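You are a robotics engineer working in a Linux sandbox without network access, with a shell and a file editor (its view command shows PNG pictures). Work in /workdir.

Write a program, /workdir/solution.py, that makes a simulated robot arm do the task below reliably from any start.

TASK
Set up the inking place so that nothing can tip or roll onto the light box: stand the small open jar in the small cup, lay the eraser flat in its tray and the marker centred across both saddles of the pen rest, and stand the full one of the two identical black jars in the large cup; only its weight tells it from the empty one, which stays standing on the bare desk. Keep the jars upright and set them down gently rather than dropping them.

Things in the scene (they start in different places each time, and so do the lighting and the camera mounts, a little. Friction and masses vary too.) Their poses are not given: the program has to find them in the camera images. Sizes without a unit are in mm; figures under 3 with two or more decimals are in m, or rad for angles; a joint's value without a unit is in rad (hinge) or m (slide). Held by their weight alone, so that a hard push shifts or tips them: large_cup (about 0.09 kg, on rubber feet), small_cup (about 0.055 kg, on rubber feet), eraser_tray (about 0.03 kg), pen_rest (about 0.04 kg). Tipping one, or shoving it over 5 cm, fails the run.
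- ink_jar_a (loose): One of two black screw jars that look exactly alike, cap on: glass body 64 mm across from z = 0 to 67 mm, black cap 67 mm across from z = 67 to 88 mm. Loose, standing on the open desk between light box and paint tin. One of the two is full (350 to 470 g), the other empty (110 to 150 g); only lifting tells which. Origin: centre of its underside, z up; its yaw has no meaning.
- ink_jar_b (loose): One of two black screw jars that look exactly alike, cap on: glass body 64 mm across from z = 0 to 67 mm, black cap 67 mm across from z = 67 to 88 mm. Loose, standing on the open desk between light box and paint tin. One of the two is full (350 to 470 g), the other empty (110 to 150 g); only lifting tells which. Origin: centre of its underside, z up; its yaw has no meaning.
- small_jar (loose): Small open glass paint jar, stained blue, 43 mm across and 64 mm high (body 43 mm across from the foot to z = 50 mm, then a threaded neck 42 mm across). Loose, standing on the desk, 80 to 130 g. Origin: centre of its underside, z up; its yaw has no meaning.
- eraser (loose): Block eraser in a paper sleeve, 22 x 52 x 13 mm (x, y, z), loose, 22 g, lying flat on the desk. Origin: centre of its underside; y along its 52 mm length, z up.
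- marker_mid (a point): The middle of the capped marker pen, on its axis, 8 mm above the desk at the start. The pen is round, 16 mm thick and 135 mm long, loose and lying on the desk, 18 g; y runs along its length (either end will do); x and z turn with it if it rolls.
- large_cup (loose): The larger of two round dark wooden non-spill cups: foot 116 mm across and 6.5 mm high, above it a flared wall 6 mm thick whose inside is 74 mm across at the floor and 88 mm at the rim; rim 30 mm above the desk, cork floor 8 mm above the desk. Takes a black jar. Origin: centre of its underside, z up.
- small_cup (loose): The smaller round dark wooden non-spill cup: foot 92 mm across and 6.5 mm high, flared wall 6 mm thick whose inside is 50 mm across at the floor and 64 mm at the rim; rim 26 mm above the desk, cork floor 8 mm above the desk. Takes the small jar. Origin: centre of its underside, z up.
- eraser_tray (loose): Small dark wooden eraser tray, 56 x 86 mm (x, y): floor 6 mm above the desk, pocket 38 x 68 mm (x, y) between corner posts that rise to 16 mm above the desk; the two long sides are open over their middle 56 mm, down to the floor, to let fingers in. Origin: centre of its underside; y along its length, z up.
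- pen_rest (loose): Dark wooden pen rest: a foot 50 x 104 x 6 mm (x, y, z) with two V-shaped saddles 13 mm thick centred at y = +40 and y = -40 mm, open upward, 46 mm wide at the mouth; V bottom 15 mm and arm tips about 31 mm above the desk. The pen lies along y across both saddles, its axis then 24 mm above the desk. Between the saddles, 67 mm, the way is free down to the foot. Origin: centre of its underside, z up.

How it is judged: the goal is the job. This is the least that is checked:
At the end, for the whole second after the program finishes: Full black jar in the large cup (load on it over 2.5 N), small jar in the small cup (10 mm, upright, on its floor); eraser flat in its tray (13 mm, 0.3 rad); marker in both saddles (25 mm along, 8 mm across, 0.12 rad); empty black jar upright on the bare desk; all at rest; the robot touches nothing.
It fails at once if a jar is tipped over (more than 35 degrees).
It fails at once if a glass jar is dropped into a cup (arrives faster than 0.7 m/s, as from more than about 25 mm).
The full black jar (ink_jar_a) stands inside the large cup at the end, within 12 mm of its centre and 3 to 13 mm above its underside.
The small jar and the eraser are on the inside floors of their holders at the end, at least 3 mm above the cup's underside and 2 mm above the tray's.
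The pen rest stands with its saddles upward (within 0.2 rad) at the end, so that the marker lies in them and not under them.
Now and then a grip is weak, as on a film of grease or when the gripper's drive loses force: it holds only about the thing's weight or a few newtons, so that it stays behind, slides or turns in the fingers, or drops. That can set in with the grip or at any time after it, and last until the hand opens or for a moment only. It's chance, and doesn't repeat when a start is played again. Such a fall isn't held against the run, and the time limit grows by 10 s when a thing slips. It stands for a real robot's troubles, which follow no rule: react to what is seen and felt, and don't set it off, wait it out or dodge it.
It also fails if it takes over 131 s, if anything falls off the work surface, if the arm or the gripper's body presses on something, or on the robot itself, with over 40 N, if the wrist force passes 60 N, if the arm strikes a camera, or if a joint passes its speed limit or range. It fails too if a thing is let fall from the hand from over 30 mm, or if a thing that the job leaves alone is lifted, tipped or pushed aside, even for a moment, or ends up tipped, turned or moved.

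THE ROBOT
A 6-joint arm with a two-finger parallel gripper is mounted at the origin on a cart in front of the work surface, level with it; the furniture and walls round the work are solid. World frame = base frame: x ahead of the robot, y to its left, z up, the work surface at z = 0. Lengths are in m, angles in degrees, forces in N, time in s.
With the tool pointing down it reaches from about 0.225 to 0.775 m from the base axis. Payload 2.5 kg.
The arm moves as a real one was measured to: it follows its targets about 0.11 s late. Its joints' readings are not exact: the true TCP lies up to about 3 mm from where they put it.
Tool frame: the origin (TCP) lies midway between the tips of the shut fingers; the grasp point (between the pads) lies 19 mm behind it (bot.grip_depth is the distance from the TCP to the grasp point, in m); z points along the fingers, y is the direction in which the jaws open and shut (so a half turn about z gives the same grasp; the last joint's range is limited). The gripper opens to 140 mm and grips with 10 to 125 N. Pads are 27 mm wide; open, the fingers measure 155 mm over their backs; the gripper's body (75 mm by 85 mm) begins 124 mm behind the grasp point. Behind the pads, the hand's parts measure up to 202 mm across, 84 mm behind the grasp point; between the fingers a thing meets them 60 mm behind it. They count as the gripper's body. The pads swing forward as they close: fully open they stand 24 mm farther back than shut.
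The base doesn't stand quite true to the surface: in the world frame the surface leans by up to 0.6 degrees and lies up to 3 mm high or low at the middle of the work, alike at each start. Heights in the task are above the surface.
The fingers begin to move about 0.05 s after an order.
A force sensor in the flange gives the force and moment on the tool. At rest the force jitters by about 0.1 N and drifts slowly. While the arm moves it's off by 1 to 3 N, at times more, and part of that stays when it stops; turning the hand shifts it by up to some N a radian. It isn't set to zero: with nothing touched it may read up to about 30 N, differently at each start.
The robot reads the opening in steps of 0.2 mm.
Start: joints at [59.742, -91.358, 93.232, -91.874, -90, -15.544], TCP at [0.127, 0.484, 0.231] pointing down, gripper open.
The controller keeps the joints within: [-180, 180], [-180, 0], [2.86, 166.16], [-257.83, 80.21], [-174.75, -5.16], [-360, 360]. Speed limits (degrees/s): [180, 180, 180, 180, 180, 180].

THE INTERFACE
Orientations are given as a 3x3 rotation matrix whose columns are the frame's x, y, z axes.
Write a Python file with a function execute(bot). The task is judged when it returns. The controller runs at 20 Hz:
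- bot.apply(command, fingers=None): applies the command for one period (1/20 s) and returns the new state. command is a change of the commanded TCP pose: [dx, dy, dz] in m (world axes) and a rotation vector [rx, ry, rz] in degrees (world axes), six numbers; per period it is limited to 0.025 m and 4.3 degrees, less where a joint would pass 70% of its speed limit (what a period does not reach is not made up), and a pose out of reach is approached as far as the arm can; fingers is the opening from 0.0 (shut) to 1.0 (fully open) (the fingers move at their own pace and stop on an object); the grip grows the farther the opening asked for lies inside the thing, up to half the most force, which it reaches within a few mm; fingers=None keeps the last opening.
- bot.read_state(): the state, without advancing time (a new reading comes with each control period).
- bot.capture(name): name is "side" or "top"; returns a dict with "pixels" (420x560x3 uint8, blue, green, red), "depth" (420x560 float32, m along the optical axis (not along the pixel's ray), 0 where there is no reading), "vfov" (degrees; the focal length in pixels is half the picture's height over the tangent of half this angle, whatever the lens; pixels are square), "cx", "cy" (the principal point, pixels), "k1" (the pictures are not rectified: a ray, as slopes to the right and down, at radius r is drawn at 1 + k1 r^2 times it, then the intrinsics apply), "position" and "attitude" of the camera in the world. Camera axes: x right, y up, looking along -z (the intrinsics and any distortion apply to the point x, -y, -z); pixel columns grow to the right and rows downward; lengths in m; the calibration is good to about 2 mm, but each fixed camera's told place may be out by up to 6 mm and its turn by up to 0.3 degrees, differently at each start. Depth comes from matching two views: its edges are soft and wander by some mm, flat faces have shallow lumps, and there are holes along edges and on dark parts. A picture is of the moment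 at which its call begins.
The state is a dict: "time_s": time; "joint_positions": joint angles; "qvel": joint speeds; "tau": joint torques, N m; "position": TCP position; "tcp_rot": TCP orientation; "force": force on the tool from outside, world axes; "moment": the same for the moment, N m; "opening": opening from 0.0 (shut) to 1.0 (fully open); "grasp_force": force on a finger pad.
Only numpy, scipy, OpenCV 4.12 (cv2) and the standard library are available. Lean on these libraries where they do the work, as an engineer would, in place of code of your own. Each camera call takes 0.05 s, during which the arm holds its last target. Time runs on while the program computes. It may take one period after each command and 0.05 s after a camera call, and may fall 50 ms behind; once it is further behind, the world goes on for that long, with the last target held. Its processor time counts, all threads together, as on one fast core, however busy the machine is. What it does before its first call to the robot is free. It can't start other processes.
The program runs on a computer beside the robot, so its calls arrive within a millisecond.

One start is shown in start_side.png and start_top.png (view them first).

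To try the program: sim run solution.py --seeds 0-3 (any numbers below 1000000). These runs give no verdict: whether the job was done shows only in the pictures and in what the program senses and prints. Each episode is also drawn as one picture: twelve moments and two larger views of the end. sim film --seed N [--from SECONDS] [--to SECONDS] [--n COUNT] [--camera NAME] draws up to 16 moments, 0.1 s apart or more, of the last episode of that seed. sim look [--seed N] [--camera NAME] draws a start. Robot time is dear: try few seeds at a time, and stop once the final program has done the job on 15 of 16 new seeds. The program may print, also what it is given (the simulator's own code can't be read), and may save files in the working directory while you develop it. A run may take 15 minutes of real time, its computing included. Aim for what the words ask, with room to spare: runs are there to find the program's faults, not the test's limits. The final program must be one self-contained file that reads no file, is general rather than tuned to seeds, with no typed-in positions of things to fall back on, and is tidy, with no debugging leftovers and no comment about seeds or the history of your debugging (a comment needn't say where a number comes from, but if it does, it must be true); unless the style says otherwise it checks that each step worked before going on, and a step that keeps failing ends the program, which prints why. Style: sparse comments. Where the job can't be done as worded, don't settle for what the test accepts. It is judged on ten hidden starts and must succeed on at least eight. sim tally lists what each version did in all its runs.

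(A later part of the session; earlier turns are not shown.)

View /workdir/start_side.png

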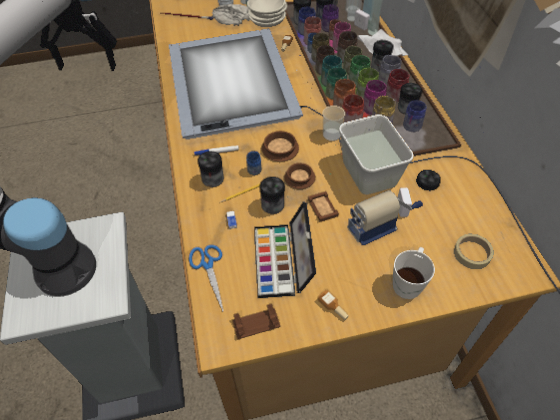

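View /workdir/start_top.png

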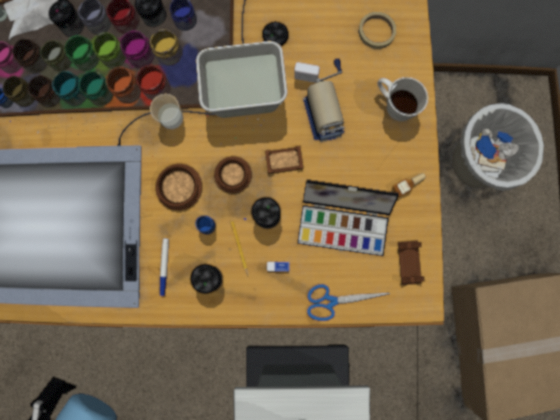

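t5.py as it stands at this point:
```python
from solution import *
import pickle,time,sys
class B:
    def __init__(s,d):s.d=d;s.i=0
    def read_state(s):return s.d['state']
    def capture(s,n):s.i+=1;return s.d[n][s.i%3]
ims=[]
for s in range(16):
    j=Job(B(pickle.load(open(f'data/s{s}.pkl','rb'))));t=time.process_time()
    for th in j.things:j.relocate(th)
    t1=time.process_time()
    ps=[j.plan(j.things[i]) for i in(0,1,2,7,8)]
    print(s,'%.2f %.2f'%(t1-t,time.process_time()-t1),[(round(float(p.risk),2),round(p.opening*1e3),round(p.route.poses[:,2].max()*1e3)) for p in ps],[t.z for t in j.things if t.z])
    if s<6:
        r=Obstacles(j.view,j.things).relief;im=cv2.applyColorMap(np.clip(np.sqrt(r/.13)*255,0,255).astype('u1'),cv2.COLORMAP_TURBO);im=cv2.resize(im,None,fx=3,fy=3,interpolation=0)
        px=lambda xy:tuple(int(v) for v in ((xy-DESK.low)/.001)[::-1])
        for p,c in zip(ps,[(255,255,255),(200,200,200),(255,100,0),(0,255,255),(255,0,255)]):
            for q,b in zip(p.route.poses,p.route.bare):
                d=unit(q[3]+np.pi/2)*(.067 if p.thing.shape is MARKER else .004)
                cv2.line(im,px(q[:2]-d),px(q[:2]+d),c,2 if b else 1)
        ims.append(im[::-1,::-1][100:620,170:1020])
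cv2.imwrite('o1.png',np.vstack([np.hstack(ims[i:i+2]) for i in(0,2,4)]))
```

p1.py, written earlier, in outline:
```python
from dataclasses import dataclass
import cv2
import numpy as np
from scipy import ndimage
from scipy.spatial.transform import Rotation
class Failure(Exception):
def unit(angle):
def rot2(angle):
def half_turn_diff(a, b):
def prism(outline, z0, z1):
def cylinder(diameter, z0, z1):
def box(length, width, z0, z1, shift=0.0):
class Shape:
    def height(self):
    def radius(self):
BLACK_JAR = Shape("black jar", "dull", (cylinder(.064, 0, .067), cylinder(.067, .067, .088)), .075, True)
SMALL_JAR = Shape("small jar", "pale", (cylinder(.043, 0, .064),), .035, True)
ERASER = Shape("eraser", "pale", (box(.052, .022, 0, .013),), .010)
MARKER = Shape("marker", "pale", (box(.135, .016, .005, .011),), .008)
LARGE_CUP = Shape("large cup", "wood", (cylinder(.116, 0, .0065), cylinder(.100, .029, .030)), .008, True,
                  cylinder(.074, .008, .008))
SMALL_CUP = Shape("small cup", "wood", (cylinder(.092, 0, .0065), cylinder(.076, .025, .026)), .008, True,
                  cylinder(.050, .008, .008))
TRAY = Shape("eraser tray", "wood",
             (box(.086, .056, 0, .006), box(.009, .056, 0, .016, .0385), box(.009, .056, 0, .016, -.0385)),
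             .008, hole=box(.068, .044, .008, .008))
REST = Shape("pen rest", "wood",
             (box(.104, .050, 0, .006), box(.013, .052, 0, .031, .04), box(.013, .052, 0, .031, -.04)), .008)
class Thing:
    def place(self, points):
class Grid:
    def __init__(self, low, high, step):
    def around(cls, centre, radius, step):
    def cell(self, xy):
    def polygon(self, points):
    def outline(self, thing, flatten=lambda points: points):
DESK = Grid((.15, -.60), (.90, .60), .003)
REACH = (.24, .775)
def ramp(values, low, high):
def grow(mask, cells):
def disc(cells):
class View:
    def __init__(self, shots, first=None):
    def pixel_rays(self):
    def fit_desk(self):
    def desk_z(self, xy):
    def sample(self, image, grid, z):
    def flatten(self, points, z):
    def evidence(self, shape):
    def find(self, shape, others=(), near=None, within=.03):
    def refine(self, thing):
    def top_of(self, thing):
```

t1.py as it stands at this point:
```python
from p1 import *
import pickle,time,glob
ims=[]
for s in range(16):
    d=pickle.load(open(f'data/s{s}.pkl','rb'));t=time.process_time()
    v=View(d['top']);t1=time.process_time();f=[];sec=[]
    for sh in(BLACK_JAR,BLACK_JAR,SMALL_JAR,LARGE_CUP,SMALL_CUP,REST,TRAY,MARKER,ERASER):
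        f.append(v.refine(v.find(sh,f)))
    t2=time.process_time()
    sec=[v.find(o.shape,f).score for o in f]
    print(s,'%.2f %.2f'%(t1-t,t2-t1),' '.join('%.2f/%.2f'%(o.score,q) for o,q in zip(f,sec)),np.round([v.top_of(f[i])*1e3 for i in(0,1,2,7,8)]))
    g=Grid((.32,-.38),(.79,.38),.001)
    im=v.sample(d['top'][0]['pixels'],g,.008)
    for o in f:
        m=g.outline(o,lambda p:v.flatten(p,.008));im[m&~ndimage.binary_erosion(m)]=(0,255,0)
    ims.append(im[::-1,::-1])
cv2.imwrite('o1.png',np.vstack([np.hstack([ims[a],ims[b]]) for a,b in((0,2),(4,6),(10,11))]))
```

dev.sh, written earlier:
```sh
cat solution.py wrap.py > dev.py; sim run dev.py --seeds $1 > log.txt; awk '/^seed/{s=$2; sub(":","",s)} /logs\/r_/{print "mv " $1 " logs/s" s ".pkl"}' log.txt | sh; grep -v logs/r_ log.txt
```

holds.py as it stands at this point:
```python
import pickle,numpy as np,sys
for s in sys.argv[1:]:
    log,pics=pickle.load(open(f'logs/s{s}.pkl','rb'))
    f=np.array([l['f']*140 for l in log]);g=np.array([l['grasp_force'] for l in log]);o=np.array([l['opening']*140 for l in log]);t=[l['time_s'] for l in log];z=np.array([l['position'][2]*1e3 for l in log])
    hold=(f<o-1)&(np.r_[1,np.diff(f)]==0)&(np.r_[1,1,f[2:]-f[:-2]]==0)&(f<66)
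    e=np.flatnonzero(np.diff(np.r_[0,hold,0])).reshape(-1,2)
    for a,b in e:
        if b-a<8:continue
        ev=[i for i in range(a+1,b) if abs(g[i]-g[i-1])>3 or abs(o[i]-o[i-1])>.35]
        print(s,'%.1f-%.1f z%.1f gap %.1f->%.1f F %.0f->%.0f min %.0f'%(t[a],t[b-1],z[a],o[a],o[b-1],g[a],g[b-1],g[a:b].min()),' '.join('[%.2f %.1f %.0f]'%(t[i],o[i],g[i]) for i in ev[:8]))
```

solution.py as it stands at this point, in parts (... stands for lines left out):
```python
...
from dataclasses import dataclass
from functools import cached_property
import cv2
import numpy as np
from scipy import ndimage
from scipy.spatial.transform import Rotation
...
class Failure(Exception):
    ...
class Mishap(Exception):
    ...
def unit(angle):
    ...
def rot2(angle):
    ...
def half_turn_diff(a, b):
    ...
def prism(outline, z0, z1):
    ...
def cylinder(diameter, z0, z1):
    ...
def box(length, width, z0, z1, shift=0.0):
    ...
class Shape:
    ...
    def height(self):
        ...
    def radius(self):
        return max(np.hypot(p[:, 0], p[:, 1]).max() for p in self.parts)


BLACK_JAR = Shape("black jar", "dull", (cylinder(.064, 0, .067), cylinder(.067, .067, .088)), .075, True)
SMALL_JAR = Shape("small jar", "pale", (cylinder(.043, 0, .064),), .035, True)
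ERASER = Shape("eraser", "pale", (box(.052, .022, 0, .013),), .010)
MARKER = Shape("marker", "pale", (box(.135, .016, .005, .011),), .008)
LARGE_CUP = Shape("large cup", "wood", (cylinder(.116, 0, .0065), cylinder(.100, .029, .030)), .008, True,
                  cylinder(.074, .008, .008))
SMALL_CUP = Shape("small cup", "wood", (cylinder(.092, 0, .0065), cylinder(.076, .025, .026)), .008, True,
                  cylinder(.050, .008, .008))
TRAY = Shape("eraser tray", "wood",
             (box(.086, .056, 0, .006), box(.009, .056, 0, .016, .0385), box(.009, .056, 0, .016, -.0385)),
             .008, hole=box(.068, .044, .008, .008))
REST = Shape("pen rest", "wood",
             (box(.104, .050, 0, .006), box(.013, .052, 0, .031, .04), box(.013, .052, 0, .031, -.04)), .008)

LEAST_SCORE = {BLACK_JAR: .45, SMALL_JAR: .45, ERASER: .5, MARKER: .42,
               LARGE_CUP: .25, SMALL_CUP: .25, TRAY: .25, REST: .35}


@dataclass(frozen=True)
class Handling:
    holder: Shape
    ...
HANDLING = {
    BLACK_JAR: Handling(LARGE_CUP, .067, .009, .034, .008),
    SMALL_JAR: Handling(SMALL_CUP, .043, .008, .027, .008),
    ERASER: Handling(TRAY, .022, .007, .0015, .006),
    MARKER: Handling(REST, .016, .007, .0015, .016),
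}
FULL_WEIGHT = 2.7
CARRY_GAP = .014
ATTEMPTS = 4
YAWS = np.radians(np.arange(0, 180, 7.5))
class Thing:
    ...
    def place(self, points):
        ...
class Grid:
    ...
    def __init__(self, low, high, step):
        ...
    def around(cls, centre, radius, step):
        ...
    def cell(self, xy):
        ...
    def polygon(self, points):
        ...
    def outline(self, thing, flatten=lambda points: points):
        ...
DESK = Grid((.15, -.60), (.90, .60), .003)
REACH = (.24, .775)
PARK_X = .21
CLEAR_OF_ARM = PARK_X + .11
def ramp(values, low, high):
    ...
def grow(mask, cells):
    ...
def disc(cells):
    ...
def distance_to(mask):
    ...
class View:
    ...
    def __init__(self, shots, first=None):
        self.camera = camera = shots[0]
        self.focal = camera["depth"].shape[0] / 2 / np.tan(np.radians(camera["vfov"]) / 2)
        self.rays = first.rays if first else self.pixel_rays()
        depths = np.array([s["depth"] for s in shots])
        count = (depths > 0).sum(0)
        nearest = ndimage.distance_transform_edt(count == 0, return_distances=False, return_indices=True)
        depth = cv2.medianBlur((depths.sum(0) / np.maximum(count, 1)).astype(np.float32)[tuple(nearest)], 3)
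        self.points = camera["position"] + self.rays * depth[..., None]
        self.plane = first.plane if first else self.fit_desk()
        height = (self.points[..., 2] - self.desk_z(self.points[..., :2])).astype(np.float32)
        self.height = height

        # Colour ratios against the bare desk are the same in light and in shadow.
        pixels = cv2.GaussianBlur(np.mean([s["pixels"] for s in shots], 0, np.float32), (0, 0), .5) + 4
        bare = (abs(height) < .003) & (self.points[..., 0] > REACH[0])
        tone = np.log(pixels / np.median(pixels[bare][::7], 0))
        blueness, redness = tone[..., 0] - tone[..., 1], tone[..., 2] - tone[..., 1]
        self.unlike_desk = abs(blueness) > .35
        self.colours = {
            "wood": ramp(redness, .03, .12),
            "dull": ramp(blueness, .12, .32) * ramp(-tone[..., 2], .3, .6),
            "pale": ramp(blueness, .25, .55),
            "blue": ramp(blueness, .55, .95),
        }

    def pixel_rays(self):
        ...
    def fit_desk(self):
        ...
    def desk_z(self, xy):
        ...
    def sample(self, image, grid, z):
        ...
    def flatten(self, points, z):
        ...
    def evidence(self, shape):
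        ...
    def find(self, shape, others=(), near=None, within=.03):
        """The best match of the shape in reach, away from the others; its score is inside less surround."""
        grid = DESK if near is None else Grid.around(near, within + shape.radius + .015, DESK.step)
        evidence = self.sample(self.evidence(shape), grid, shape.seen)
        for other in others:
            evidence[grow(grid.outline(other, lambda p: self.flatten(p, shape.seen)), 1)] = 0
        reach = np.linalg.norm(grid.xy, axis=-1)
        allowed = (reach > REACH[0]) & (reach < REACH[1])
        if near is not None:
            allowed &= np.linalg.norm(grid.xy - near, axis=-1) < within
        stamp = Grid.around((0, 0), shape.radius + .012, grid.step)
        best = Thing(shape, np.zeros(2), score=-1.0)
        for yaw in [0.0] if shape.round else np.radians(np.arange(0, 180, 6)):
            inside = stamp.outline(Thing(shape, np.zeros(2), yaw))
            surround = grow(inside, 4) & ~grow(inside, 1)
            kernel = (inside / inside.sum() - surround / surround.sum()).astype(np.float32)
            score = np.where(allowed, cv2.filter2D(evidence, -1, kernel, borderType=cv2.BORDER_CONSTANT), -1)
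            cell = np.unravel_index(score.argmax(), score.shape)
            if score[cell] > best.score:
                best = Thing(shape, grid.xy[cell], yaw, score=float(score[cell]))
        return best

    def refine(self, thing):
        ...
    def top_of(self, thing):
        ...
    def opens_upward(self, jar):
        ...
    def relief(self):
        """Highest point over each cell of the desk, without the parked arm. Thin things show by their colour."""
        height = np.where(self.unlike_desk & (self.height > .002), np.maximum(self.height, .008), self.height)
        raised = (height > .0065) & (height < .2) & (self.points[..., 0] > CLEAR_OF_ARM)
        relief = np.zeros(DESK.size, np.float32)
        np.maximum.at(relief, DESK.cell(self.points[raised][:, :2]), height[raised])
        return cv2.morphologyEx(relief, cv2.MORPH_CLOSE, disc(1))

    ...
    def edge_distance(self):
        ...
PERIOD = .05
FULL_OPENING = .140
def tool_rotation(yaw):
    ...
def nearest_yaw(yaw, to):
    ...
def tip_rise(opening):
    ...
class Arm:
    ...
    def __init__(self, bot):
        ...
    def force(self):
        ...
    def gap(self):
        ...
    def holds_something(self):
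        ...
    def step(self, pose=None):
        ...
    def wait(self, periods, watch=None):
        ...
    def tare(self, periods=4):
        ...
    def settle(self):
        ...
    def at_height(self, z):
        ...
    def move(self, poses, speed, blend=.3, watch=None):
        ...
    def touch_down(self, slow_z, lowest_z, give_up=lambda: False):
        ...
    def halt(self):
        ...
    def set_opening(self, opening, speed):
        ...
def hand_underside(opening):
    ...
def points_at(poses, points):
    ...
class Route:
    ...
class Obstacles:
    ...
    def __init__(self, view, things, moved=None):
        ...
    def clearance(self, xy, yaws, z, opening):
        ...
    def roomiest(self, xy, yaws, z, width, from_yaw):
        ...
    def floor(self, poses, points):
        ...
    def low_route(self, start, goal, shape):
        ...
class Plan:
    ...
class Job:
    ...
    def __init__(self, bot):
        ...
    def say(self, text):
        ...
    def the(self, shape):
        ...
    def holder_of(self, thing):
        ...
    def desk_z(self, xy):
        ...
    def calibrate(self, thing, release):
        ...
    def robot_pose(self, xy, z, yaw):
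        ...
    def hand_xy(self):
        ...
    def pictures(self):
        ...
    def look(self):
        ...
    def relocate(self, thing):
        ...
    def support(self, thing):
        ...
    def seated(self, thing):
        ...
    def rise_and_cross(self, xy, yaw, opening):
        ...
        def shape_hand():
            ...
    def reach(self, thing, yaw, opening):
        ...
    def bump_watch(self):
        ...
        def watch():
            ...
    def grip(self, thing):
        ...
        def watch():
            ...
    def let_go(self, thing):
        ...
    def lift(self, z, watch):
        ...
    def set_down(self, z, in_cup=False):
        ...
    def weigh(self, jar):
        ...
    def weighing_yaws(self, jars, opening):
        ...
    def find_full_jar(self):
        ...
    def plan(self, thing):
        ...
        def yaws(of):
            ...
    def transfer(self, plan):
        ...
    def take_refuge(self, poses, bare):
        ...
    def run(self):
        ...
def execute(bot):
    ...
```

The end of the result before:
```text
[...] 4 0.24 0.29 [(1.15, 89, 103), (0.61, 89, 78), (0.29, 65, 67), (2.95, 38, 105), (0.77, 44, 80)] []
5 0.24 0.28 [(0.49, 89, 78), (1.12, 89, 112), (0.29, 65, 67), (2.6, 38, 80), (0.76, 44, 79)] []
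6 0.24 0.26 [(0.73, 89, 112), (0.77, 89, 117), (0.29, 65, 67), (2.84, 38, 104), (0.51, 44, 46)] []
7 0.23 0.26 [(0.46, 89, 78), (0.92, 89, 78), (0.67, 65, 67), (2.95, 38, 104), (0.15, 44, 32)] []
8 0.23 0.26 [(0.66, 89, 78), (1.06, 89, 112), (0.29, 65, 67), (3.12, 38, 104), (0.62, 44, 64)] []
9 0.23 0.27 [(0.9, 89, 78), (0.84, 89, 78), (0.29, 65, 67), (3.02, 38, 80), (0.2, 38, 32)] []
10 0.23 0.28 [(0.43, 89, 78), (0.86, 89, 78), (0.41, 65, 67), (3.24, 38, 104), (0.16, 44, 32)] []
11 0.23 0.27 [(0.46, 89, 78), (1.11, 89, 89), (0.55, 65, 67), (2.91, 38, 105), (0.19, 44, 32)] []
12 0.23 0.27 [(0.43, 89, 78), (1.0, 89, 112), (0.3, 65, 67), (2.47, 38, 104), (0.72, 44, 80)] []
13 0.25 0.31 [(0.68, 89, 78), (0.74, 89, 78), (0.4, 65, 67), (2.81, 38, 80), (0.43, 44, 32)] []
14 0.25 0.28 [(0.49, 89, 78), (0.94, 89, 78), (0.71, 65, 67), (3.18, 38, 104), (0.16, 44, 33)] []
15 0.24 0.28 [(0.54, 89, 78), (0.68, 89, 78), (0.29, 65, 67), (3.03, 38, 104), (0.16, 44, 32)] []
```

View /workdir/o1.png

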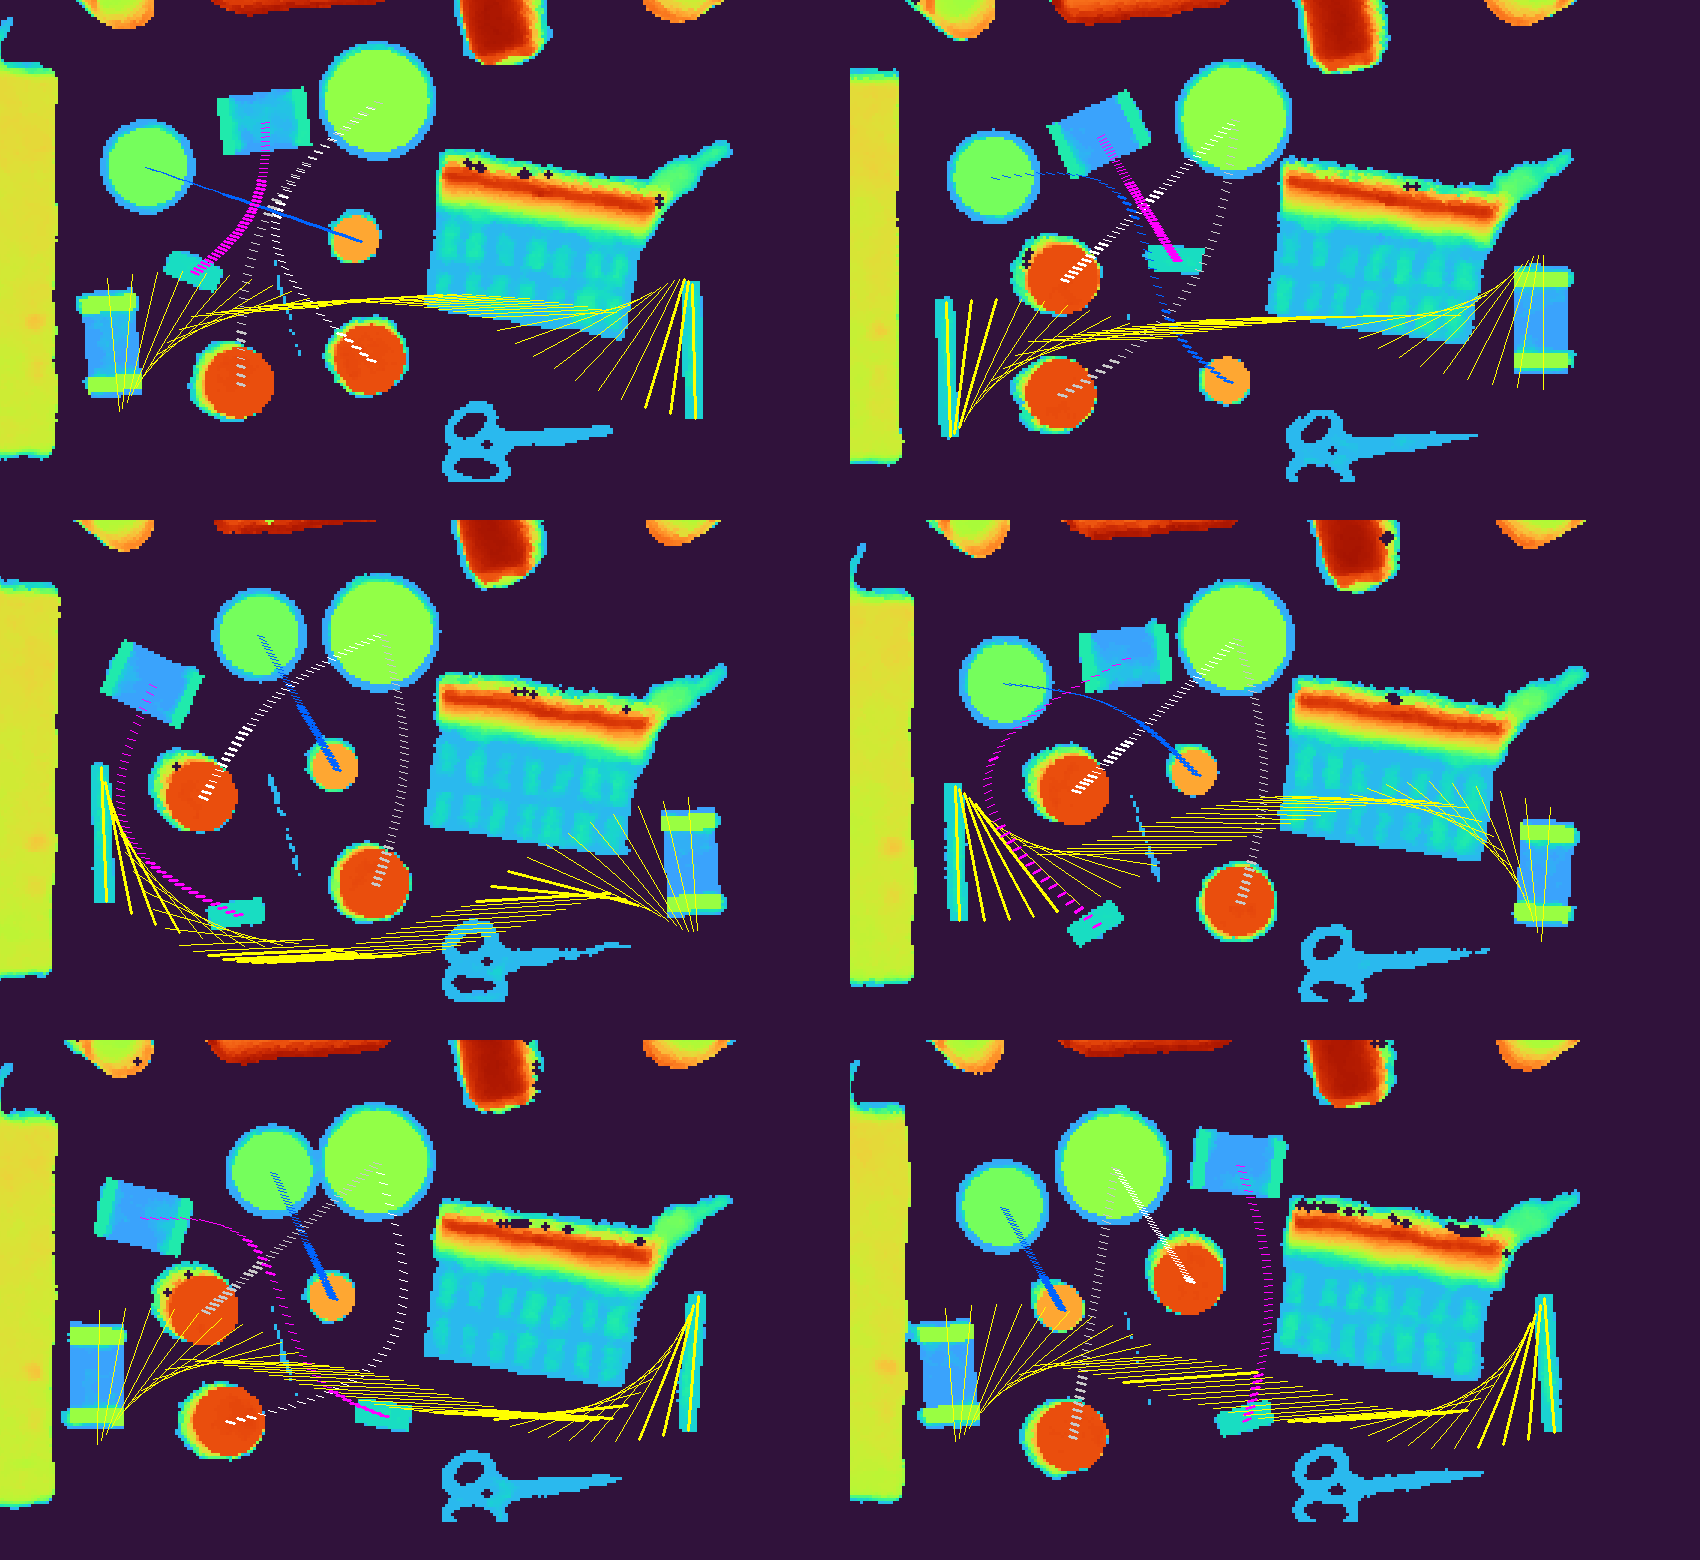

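```bash
cd /workdir; python3 - <<'E'
s=open('solution.py').read()
s=s.replace("self.unlike_desk = abs(blueness) > .35","self.unlike_desk = (blueness > .4) | (blueness < -.15)")
s=s.replace("self.unlike_desk & (self.height > .002)","self.unlike_desk & (self.height > 0)")
s=s.replace('''        stamp = Grid.around((0, 0), shape.radius + .012, grid.step)
''','''        if shape in (ERASER, MARKER):  # both are partly blue
            blue = self.sample(self.colours["blue"] * ramp(self.height, .005, .009), grid, shape.seen)
            allowed &= cv2.dilate(cv2.blur(blue, (3, 3)), disc(.6 * shape.radius / grid.step)) > .6
        stamp = Grid.around((0, 0), shape.radius + .012, grid.step)
''')
open('solution.py','w').write(s)
E
OMP_NUM_THREADS=1 python3 t5.py | cut -c1-20 | head -3
sed -i 's/from p1/from solution/' t1.py; cp o1.png o2.png; OMP_NUM_THREADS=1 python3 t1.py
cat > t6.py <<'E'
from solution import *
import pickle,sys
for s in sys.argv[1:]:
    log,p=pickle.load(open(f'logs/s{s}.pkl','rb'));v0=View(p[:4]);v=View(p[-4:],v0);f=[]
    for sh in(LARGE_CUP,SMALL_CUP,REST,TRAY,BLACK_JAR,BLACK_JAR,SMALL_JAR,MARKER,ERASER):
        f.append(v.find(sh,[o for o in f if (o.shape in HANDLING)==(sh in HANDLING)]))
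    j=f[6];j.z=.008;j=v.refine(j)
    print(s,' '.join('%.2f/%.2f'%(o.score,v.find(o.shape,[q for q in f if (q.shape in HANDLING)==(o.shape in HANDLING)]).score) for o in f),v.opens_upward(j))
E
python3 t6.py 2 3 4 5
```

```text
0 0.24 0.32 [(0.92, 
1 0.23 0.27 [(0.7, 8
2 0.23 0.28 [(0.71, 
0 0.07 0.75 0.79/0.23 0.78/0.23 0.82/0.31 0.68/0.12 0.70/0.17 0.84/0.28 0.53/0.27 0.59/0.27 0.80/0.38 [87. 88. 28. 12. 12.]
1 0.06 0.74 0.88/0.29 0.82/0.29 0.75/0.31 0.66/0.12 0.69/0.17 0.83/0.26 0.43/0.25 0.64/0.48 0.79/0.45 [87. 86. 26. 12. 13.]
2 0.05 0.73 0.84/0.26 0.79/0.26 0.79/0.23 0.71/0.12 0.71/0.17 0.85/0.27 0.55/0.25 0.70/0.27 0.82/0.46 [87. 86. 25. 13. 11.]
3 0.05 0.73 0.82/0.24 0.79/0.24 0.76/0.29 0.71/0.13 0.73/0.16 0.85/0.26 0.47/0.27 0.65/0.35 0.76/0.41 [86. 87. 27. 14. 11.]
4 0.05 0.73 0.85/0.30 0.84/0.30 0.81/0.23 0.65/0.13 0.72/0.18 0.88/0.29 0.51/0.26 0.72/0.41 0.80/0.46 [88. 86. 27. 13. 12.]
5 0.05 0.73 0.84/0.34 0.83/0.34 0.81/0.27 0.70/0.14 0.73/0.16 0.82/0.28 0.64/0.27 0.70/0.28 0.76/0.32 [87. 87. 28. 13. 11.]
6 0.06 0.75 0.79/0.32 0.76/0.32 0.73/0.19 0.53/0.11 0.63/0.15 0.84/0.27 0.53/0.24 0.56/0.38 0.74/0.39 [87. 87. 26. 11. 10.]
7 0.05 0.75 0.83/0.32 0.80/0.32 0.79/0.32 0.75/0.12 0.76/0.17 0.86/0.27 0.71/0.26 0.64/0.39 0.79/0.55 [87. 86. 27. 12. 11.]
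8 0.06 0.76 0.88/0.30 0.80/0.30 0.81/0.31 0.77/0.11 0.78/0.16 0.85/0.27 0.76/0.26 0.70/0.29 0.76/0.41 [87. 87. 29. 13. 12.]
9 0.05 0.73 0.83/0.34 0.74/0.34 0.79/0.25 0.72/0.12 0.72/0.16 0.85/0.26 0.62/0.26 0.67/0.37 0.77/0.42 [87. 86. 26. 12. 11.]
10 0.06 0.75 0.83/0.22 0.74/0.22 0.71/0.21 0.55/0.10 0.59/0.15 0.84/0.24 0.42/0.23 0.61/0.31 0.73/0.47 [87. 86. 24. 11. 11.]
11 0.05 0.74 0.89/0.29 0.83/0.29 0.76/0.22 0.70/0.12 0.71/0.18 0.84/0.28 0.51/0.26 0.64/0.46 0.83/0.53 [87. 87. 23. 13. 11.]
12 0.05 0.75 0.85/0.31 0.83/0.31 0.79/0.21 0.65/0.12 0.65/0.17 0.82/0.27 0.41/0.26 0.70/0.29 0.70/0.42 [86. 88. 27. 13. 10.]
13 0.05 0.74 0.83/0.22 0.77/0.22 0.75/0.20 0.67/0.11 0.70/0.16 0.83/0.26 0.55/0.24 0.57/0.27 0.72/0.39 [87. 87. 28. 11. 11.]
14 0.06 0.73 0.88/0.24 0.81/0.24 0.81/0.23 0.67/0.12 0.64/0.17 0.82/0.27 0.46/0.26 0.66/0.33 0.82/0.38 [87. 86. 24. 13. 13.]
15 0.05 0.73 0.75/0.31 0.73/0.31 0.70/0.27 0.64/0.12 0.66/0.17 0.85/0.29 0.46/0.26 0.67/0.46 0.75/0.43 [86. 87. 27. 13. 11.]
2 0.57/0.12 0.62/0.17 0.44/0.27 0.55/0.25 0.94/0.27 0.82/0.27 0.93/0.23 0.88/0.30 0.92/0.46 True
3 0.61/0.13 0.67/0.16 0.45/0.26 0.50/0.27 0.94/0.25 0.82/0.25 0.92/0.25 0.85/0.32 0.89/0.39 True
4 0.65/0.12 0.74/0.18 0.50/0.29 0.56/0.26 0.94/0.30 0.84/0.30 0.93/0.23 0.90/0.36 0.95/0.43 True
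5 0.60/0.13 0.67/0.16 0.46/0.28 0.65/0.27 0.88/0.33 0.87/0.33 0.93/0.28 0.88/0.27 0.91/0.35 True
```

```bash
cd /workdir; sed -i 's/TRAY: .25, REST: .35/TRAY: .3, REST: .32/' solution.py; time bash dev.sh 6-11; python3 holds.py 6 7 8 9 10 11 | grep '\['
```

```text
seed 6: stopped at 123.42 s: the force at the wrist passed 60 N (123.42 s, 4.56 s of it while the program computed)
  peaks (forces smoothed over 0.04 s; joint_speed as a share of its limit): {'wrist_N': 60.84, 'joint_speed': 0.44}
  printed:
    Traceback (most recent call last):
      File "/workdir/dev.py", line 888, in execute
        try:_execute(w)
            ~~~~~~~~^^^
      File "/workdir/dev.py", line 872, in execute
        Job(bot).run()
        ~~~~~~~~~~~~^^
      File "/workdir/dev.py", line 857, in run
        self.transfer(plan)
        ~~~~~~~~~~~~~^^^^^^
      File "/workdir/dev.py", line 810, in transfer
        self.reach(thing, poses[0, 3], plan.opening)
        ~~~~~~~~~~^^^^^^^^^^^^^^^^^^^^^^^^^^^^^^^^^^
      File "/workdir/dev.py", line 670, in reach
        arm.move([arm.at_height(level + (grip_z if thing.shape.round else doubt + .002))], .2, watch=self.bump_watch())
        ~~~~~~~~^^^^^^^^^^^^^^^^^^^^^^^^^^^^^^^^^^^^^^^^^^^^^^^^^^^^^^^^^^^^^^^^^^^^^^^^^^^^^^^^^^^^^^^^^^^^^^^^^^^^^^^
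      File "/workdir/dev.py", line 411, in move
        watch()
        ~~~~~^^
      File "/workdir/dev.py", line 685, in watch
        arm.halt()
        ~~~~~~~~^^
      File "/workdir/dev.py", line 431, in halt
        self.wait(3)
        ~~~~~~~~~^^^
      File "/workdir/dev.py", line 373, in wait
        self.step()
        ~~~~~~~~~^^
      File "/workdir/dev.py", line 366, in step
        self.state = self.bot.apply(np.r_[pose[:3] - self.pose[:3], turn], self.opening / FULL_OPENING)
                     ~~~~~~~~~~~~~~^^^^^^^^^^^^^^^^^^^^^^^^^^^^^^^^^^^^^^^^^^^^^^^^^^^^^^^^^^^^^^^^^^^^
      File "/workdir/dev.py", line 884, in apply
        r=bot.apply(c,fingers);s.log.append(dict(r,c=c,f=fingers));return r
    Over: ended
    
    During handling of the above exception, another exception occurred:
    
    Traceback (most recent call last):
      File "/workdir/dev.py", line 890, in execute
    OSError: [Errno 27] File too large
      6.8 s: a black jar weighs 3.5 N
     13.5 s: a black jar weighs 1.0 N
       down 40 1.1
     27.7 s: the small jar is in the small cup, 1.3 mm from its middle
       down 40 0.5
     41.5 s: the eraser is in the eraser tray, 0.2 mm from its middle
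     45.6 s: the grip on the black jar is weak
     52.3 s: the grip on the black jar is weak
     60.0 s: the full jar did not come up with the hand
       down 0 -5.2
       down 40 0.5
     77.3 s: the black jar is in the large cup, 4.5 mm from its middle
     85.9 s: the marker ran into something
       down 2 0.7
     99.9 s: the marker ran into something
       down 0 0.6
    114.1 s: the marker ran into something
       down 0 0.6
seed 7: ran (97.06 s, 3.71 s of it while the program computed)
  peaks (forces smoothed over 0.04 s; joint_speed as a share of its limit): {'wrist_N': 12.76, 'joint_speed': 0.45}
  printed:
      6.8 s: a black jar weighs 3.7 N
     13.5 s: a black jar weighs 1.9 N
       down 40 0.1
     29.6 s: the eraser is in the eraser tray, 0.1 mm from its middle
     36.1 s: the black jar slipped in the fingers
       down 40 6.7
     43.0 s: the black jar is in the large cup, 3.7 mm from its middle
       down 40 0.4
     55.5 s: the small jar is in the small cup, 3.0 mm from its middle
     63.5 s: the marker ran into something
       down 8 0.4
     77.3 s: the marker ran into something
       down 12 0.8
       down 40 1.6
     95.1 s: the marker is in the pen rest, 1.6 mm from its middle
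     95.1 s: done
seed 8: ran (72.99 s, 2.94 s of it while the program computed)
  peaks (forces smoothed over 0.04 s; joint_speed as a share of its limit): {'wrist_N': 14.86, 'joint_speed': 0.53}
  printed:
      6.7 s: a black jar weighs 5.2 N
     13.4 s: a black jar weighs 1.7 N
       down 40 1.5
     27.4 s: the small jar is in the small cup, 1.7 mm from its middle
       down 40 1.2
     41.6 s: the eraser is in the eraser tray, 0.8 mm from its middle
       down 40 1.5
     54.0 s: the black jar is in the large cup, 0.6 mm from its middle
       down 40 0.6
     71.0 s: the marker is in the pen rest, 0.8 mm from its middle
     71.0 s: done
seed 9: ran (85.77 s, 3.32 s of it while the program computed)
  peaks (forces smoothed over 0.04 s; joint_speed as a share of its limit): {'wrist_N': 18.54, 'joint_speed': 0.45}
  printed:
      6.6 s: a black jar weighs 4.1 N
     13.3 s: a black jar weighs 1.3 N
       down 40 1.2
     27.3 s: the small jar is in the small cup, 1.0 mm from its middle
       down 40 0.7
     40.7 s: the eraser is in the eraser tray, 1.3 mm from its middle
       down 40 2.0
     53.4 s: the black jar is in the large cup, 2.8 mm from its middle
     61.9 s: the marker ran into something
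       down 8 0.7
     77.8 s: the marker ran into something
       down 40 0.9
     83.8 s: the marker is in the pen rest, 2.4 mm from its middle
     83.8 s: done
seed 10: stopped at 117.38 s: the program stopped with an error, or used up its computing time (117.38 s, 4.33 s of it while the program computed)
  peaks (forces smoothed over 0.04 s; joint_speed as a share of its limit): {'wrist_N': 15.19, 'joint_speed': 0.46}
  printed:
    Traceback (most recent call last):
      File "/workdir/dev.py", line 890, in execute
    OSError: [Errno 27] File too large
      5.2 s: the grip on the black jar is weak
      9.0 s: a black jar weighs 1.7 N
     15.7 s: a black jar weighs 5.3 N
     25.9 s: the eraser ran into something
       down 12 0.9
     37.7 s: the eraser ran into something
       down 16 0.9
       down 40 1.5
     55.5 s: the small jar is in the small cup, 2.8 mm from its middle
       down 40 0.1
     68.6 s: the black jar is in the large cup, 0.8 mm from its middle
     76.0 s: the marker ran into something
       down 5 0.6
     86.8 s: the marker ran into something
       down 6 2.0
     98.7 s: the marker ran into something
       down 13 0.2
    112.7 s: the marker ran into something
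       down 6 1.1
    Stopped: cannot get the marker into the pen rest
seed 11: ran (106.87 s, 3.88 s of it while the program computed)
  peaks (forces smoothed over 0.04 s; joint_speed as a share of its limit): {'wrist_N': 14.95, 'joint_speed': 0.45}
  printed:
      6.7 s: a black jar weighs 3.8 N
     13.4 s: a black jar weighs 0.9 N
       down 40 1.2
     29.6 s: the eraser is in the eraser tray, 1.3 mm from its middle
       down 40 2.2
     41.6 s: the small jar is in the small cup, 2.2 mm from its middle
       down 40 1.8
     53.4 s: the black jar is in the large cup, 3.9 mm from its middle
     61.2 s: the marker ran into something
       down 6 0.5
     76.1 s: the marker ran into something
       down 13 0.4
     88.8 s: the grip on the marker is weak
       down 40 0.1
    104.9 s: the marker is in the pen rest, 1.4 mm from its middle
    104.9 s: done
seed 6 drawn, picture: /workdir/pics/film_30_6.png
seed 7 drawn, picture: /workdir/pics/film_30_7.png
seed 8 drawn, picture: /workdir/pics/film_30_8.png
seed 9 drawn, picture: /workdir/pics/film_30_9.png
seed 10 drawn, picture: /workdir/pics/film_30_10.png
seed 11 drawn, picture: /workdir/pics/film_30_11.png
6 run
sh: line 1: syntax error near unexpected token `('
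sh: line 1: `mv fn='logs/r_%d_%d.pkl'%(time.time()*1000,os.getpid());pickle.dump((w.log,w.pics),open(fn,'wb'));print(fn) logs/s6.pkl'

real	4m46.187s
user	0m0.039s
sys	0m0.007s
Traceback (most recent call last):
  File "/workdir/holds.py", line 3, in <module>
    log,pics=pickle.load(open(f'logs/s{s}.pkl','rb'))
                         ~~~~^^^^^^^^^^^^^^^^^^^^^^^
FileNotFoundError: [Errno 2] No such file or directory: 'logs/s6.pkl'
```

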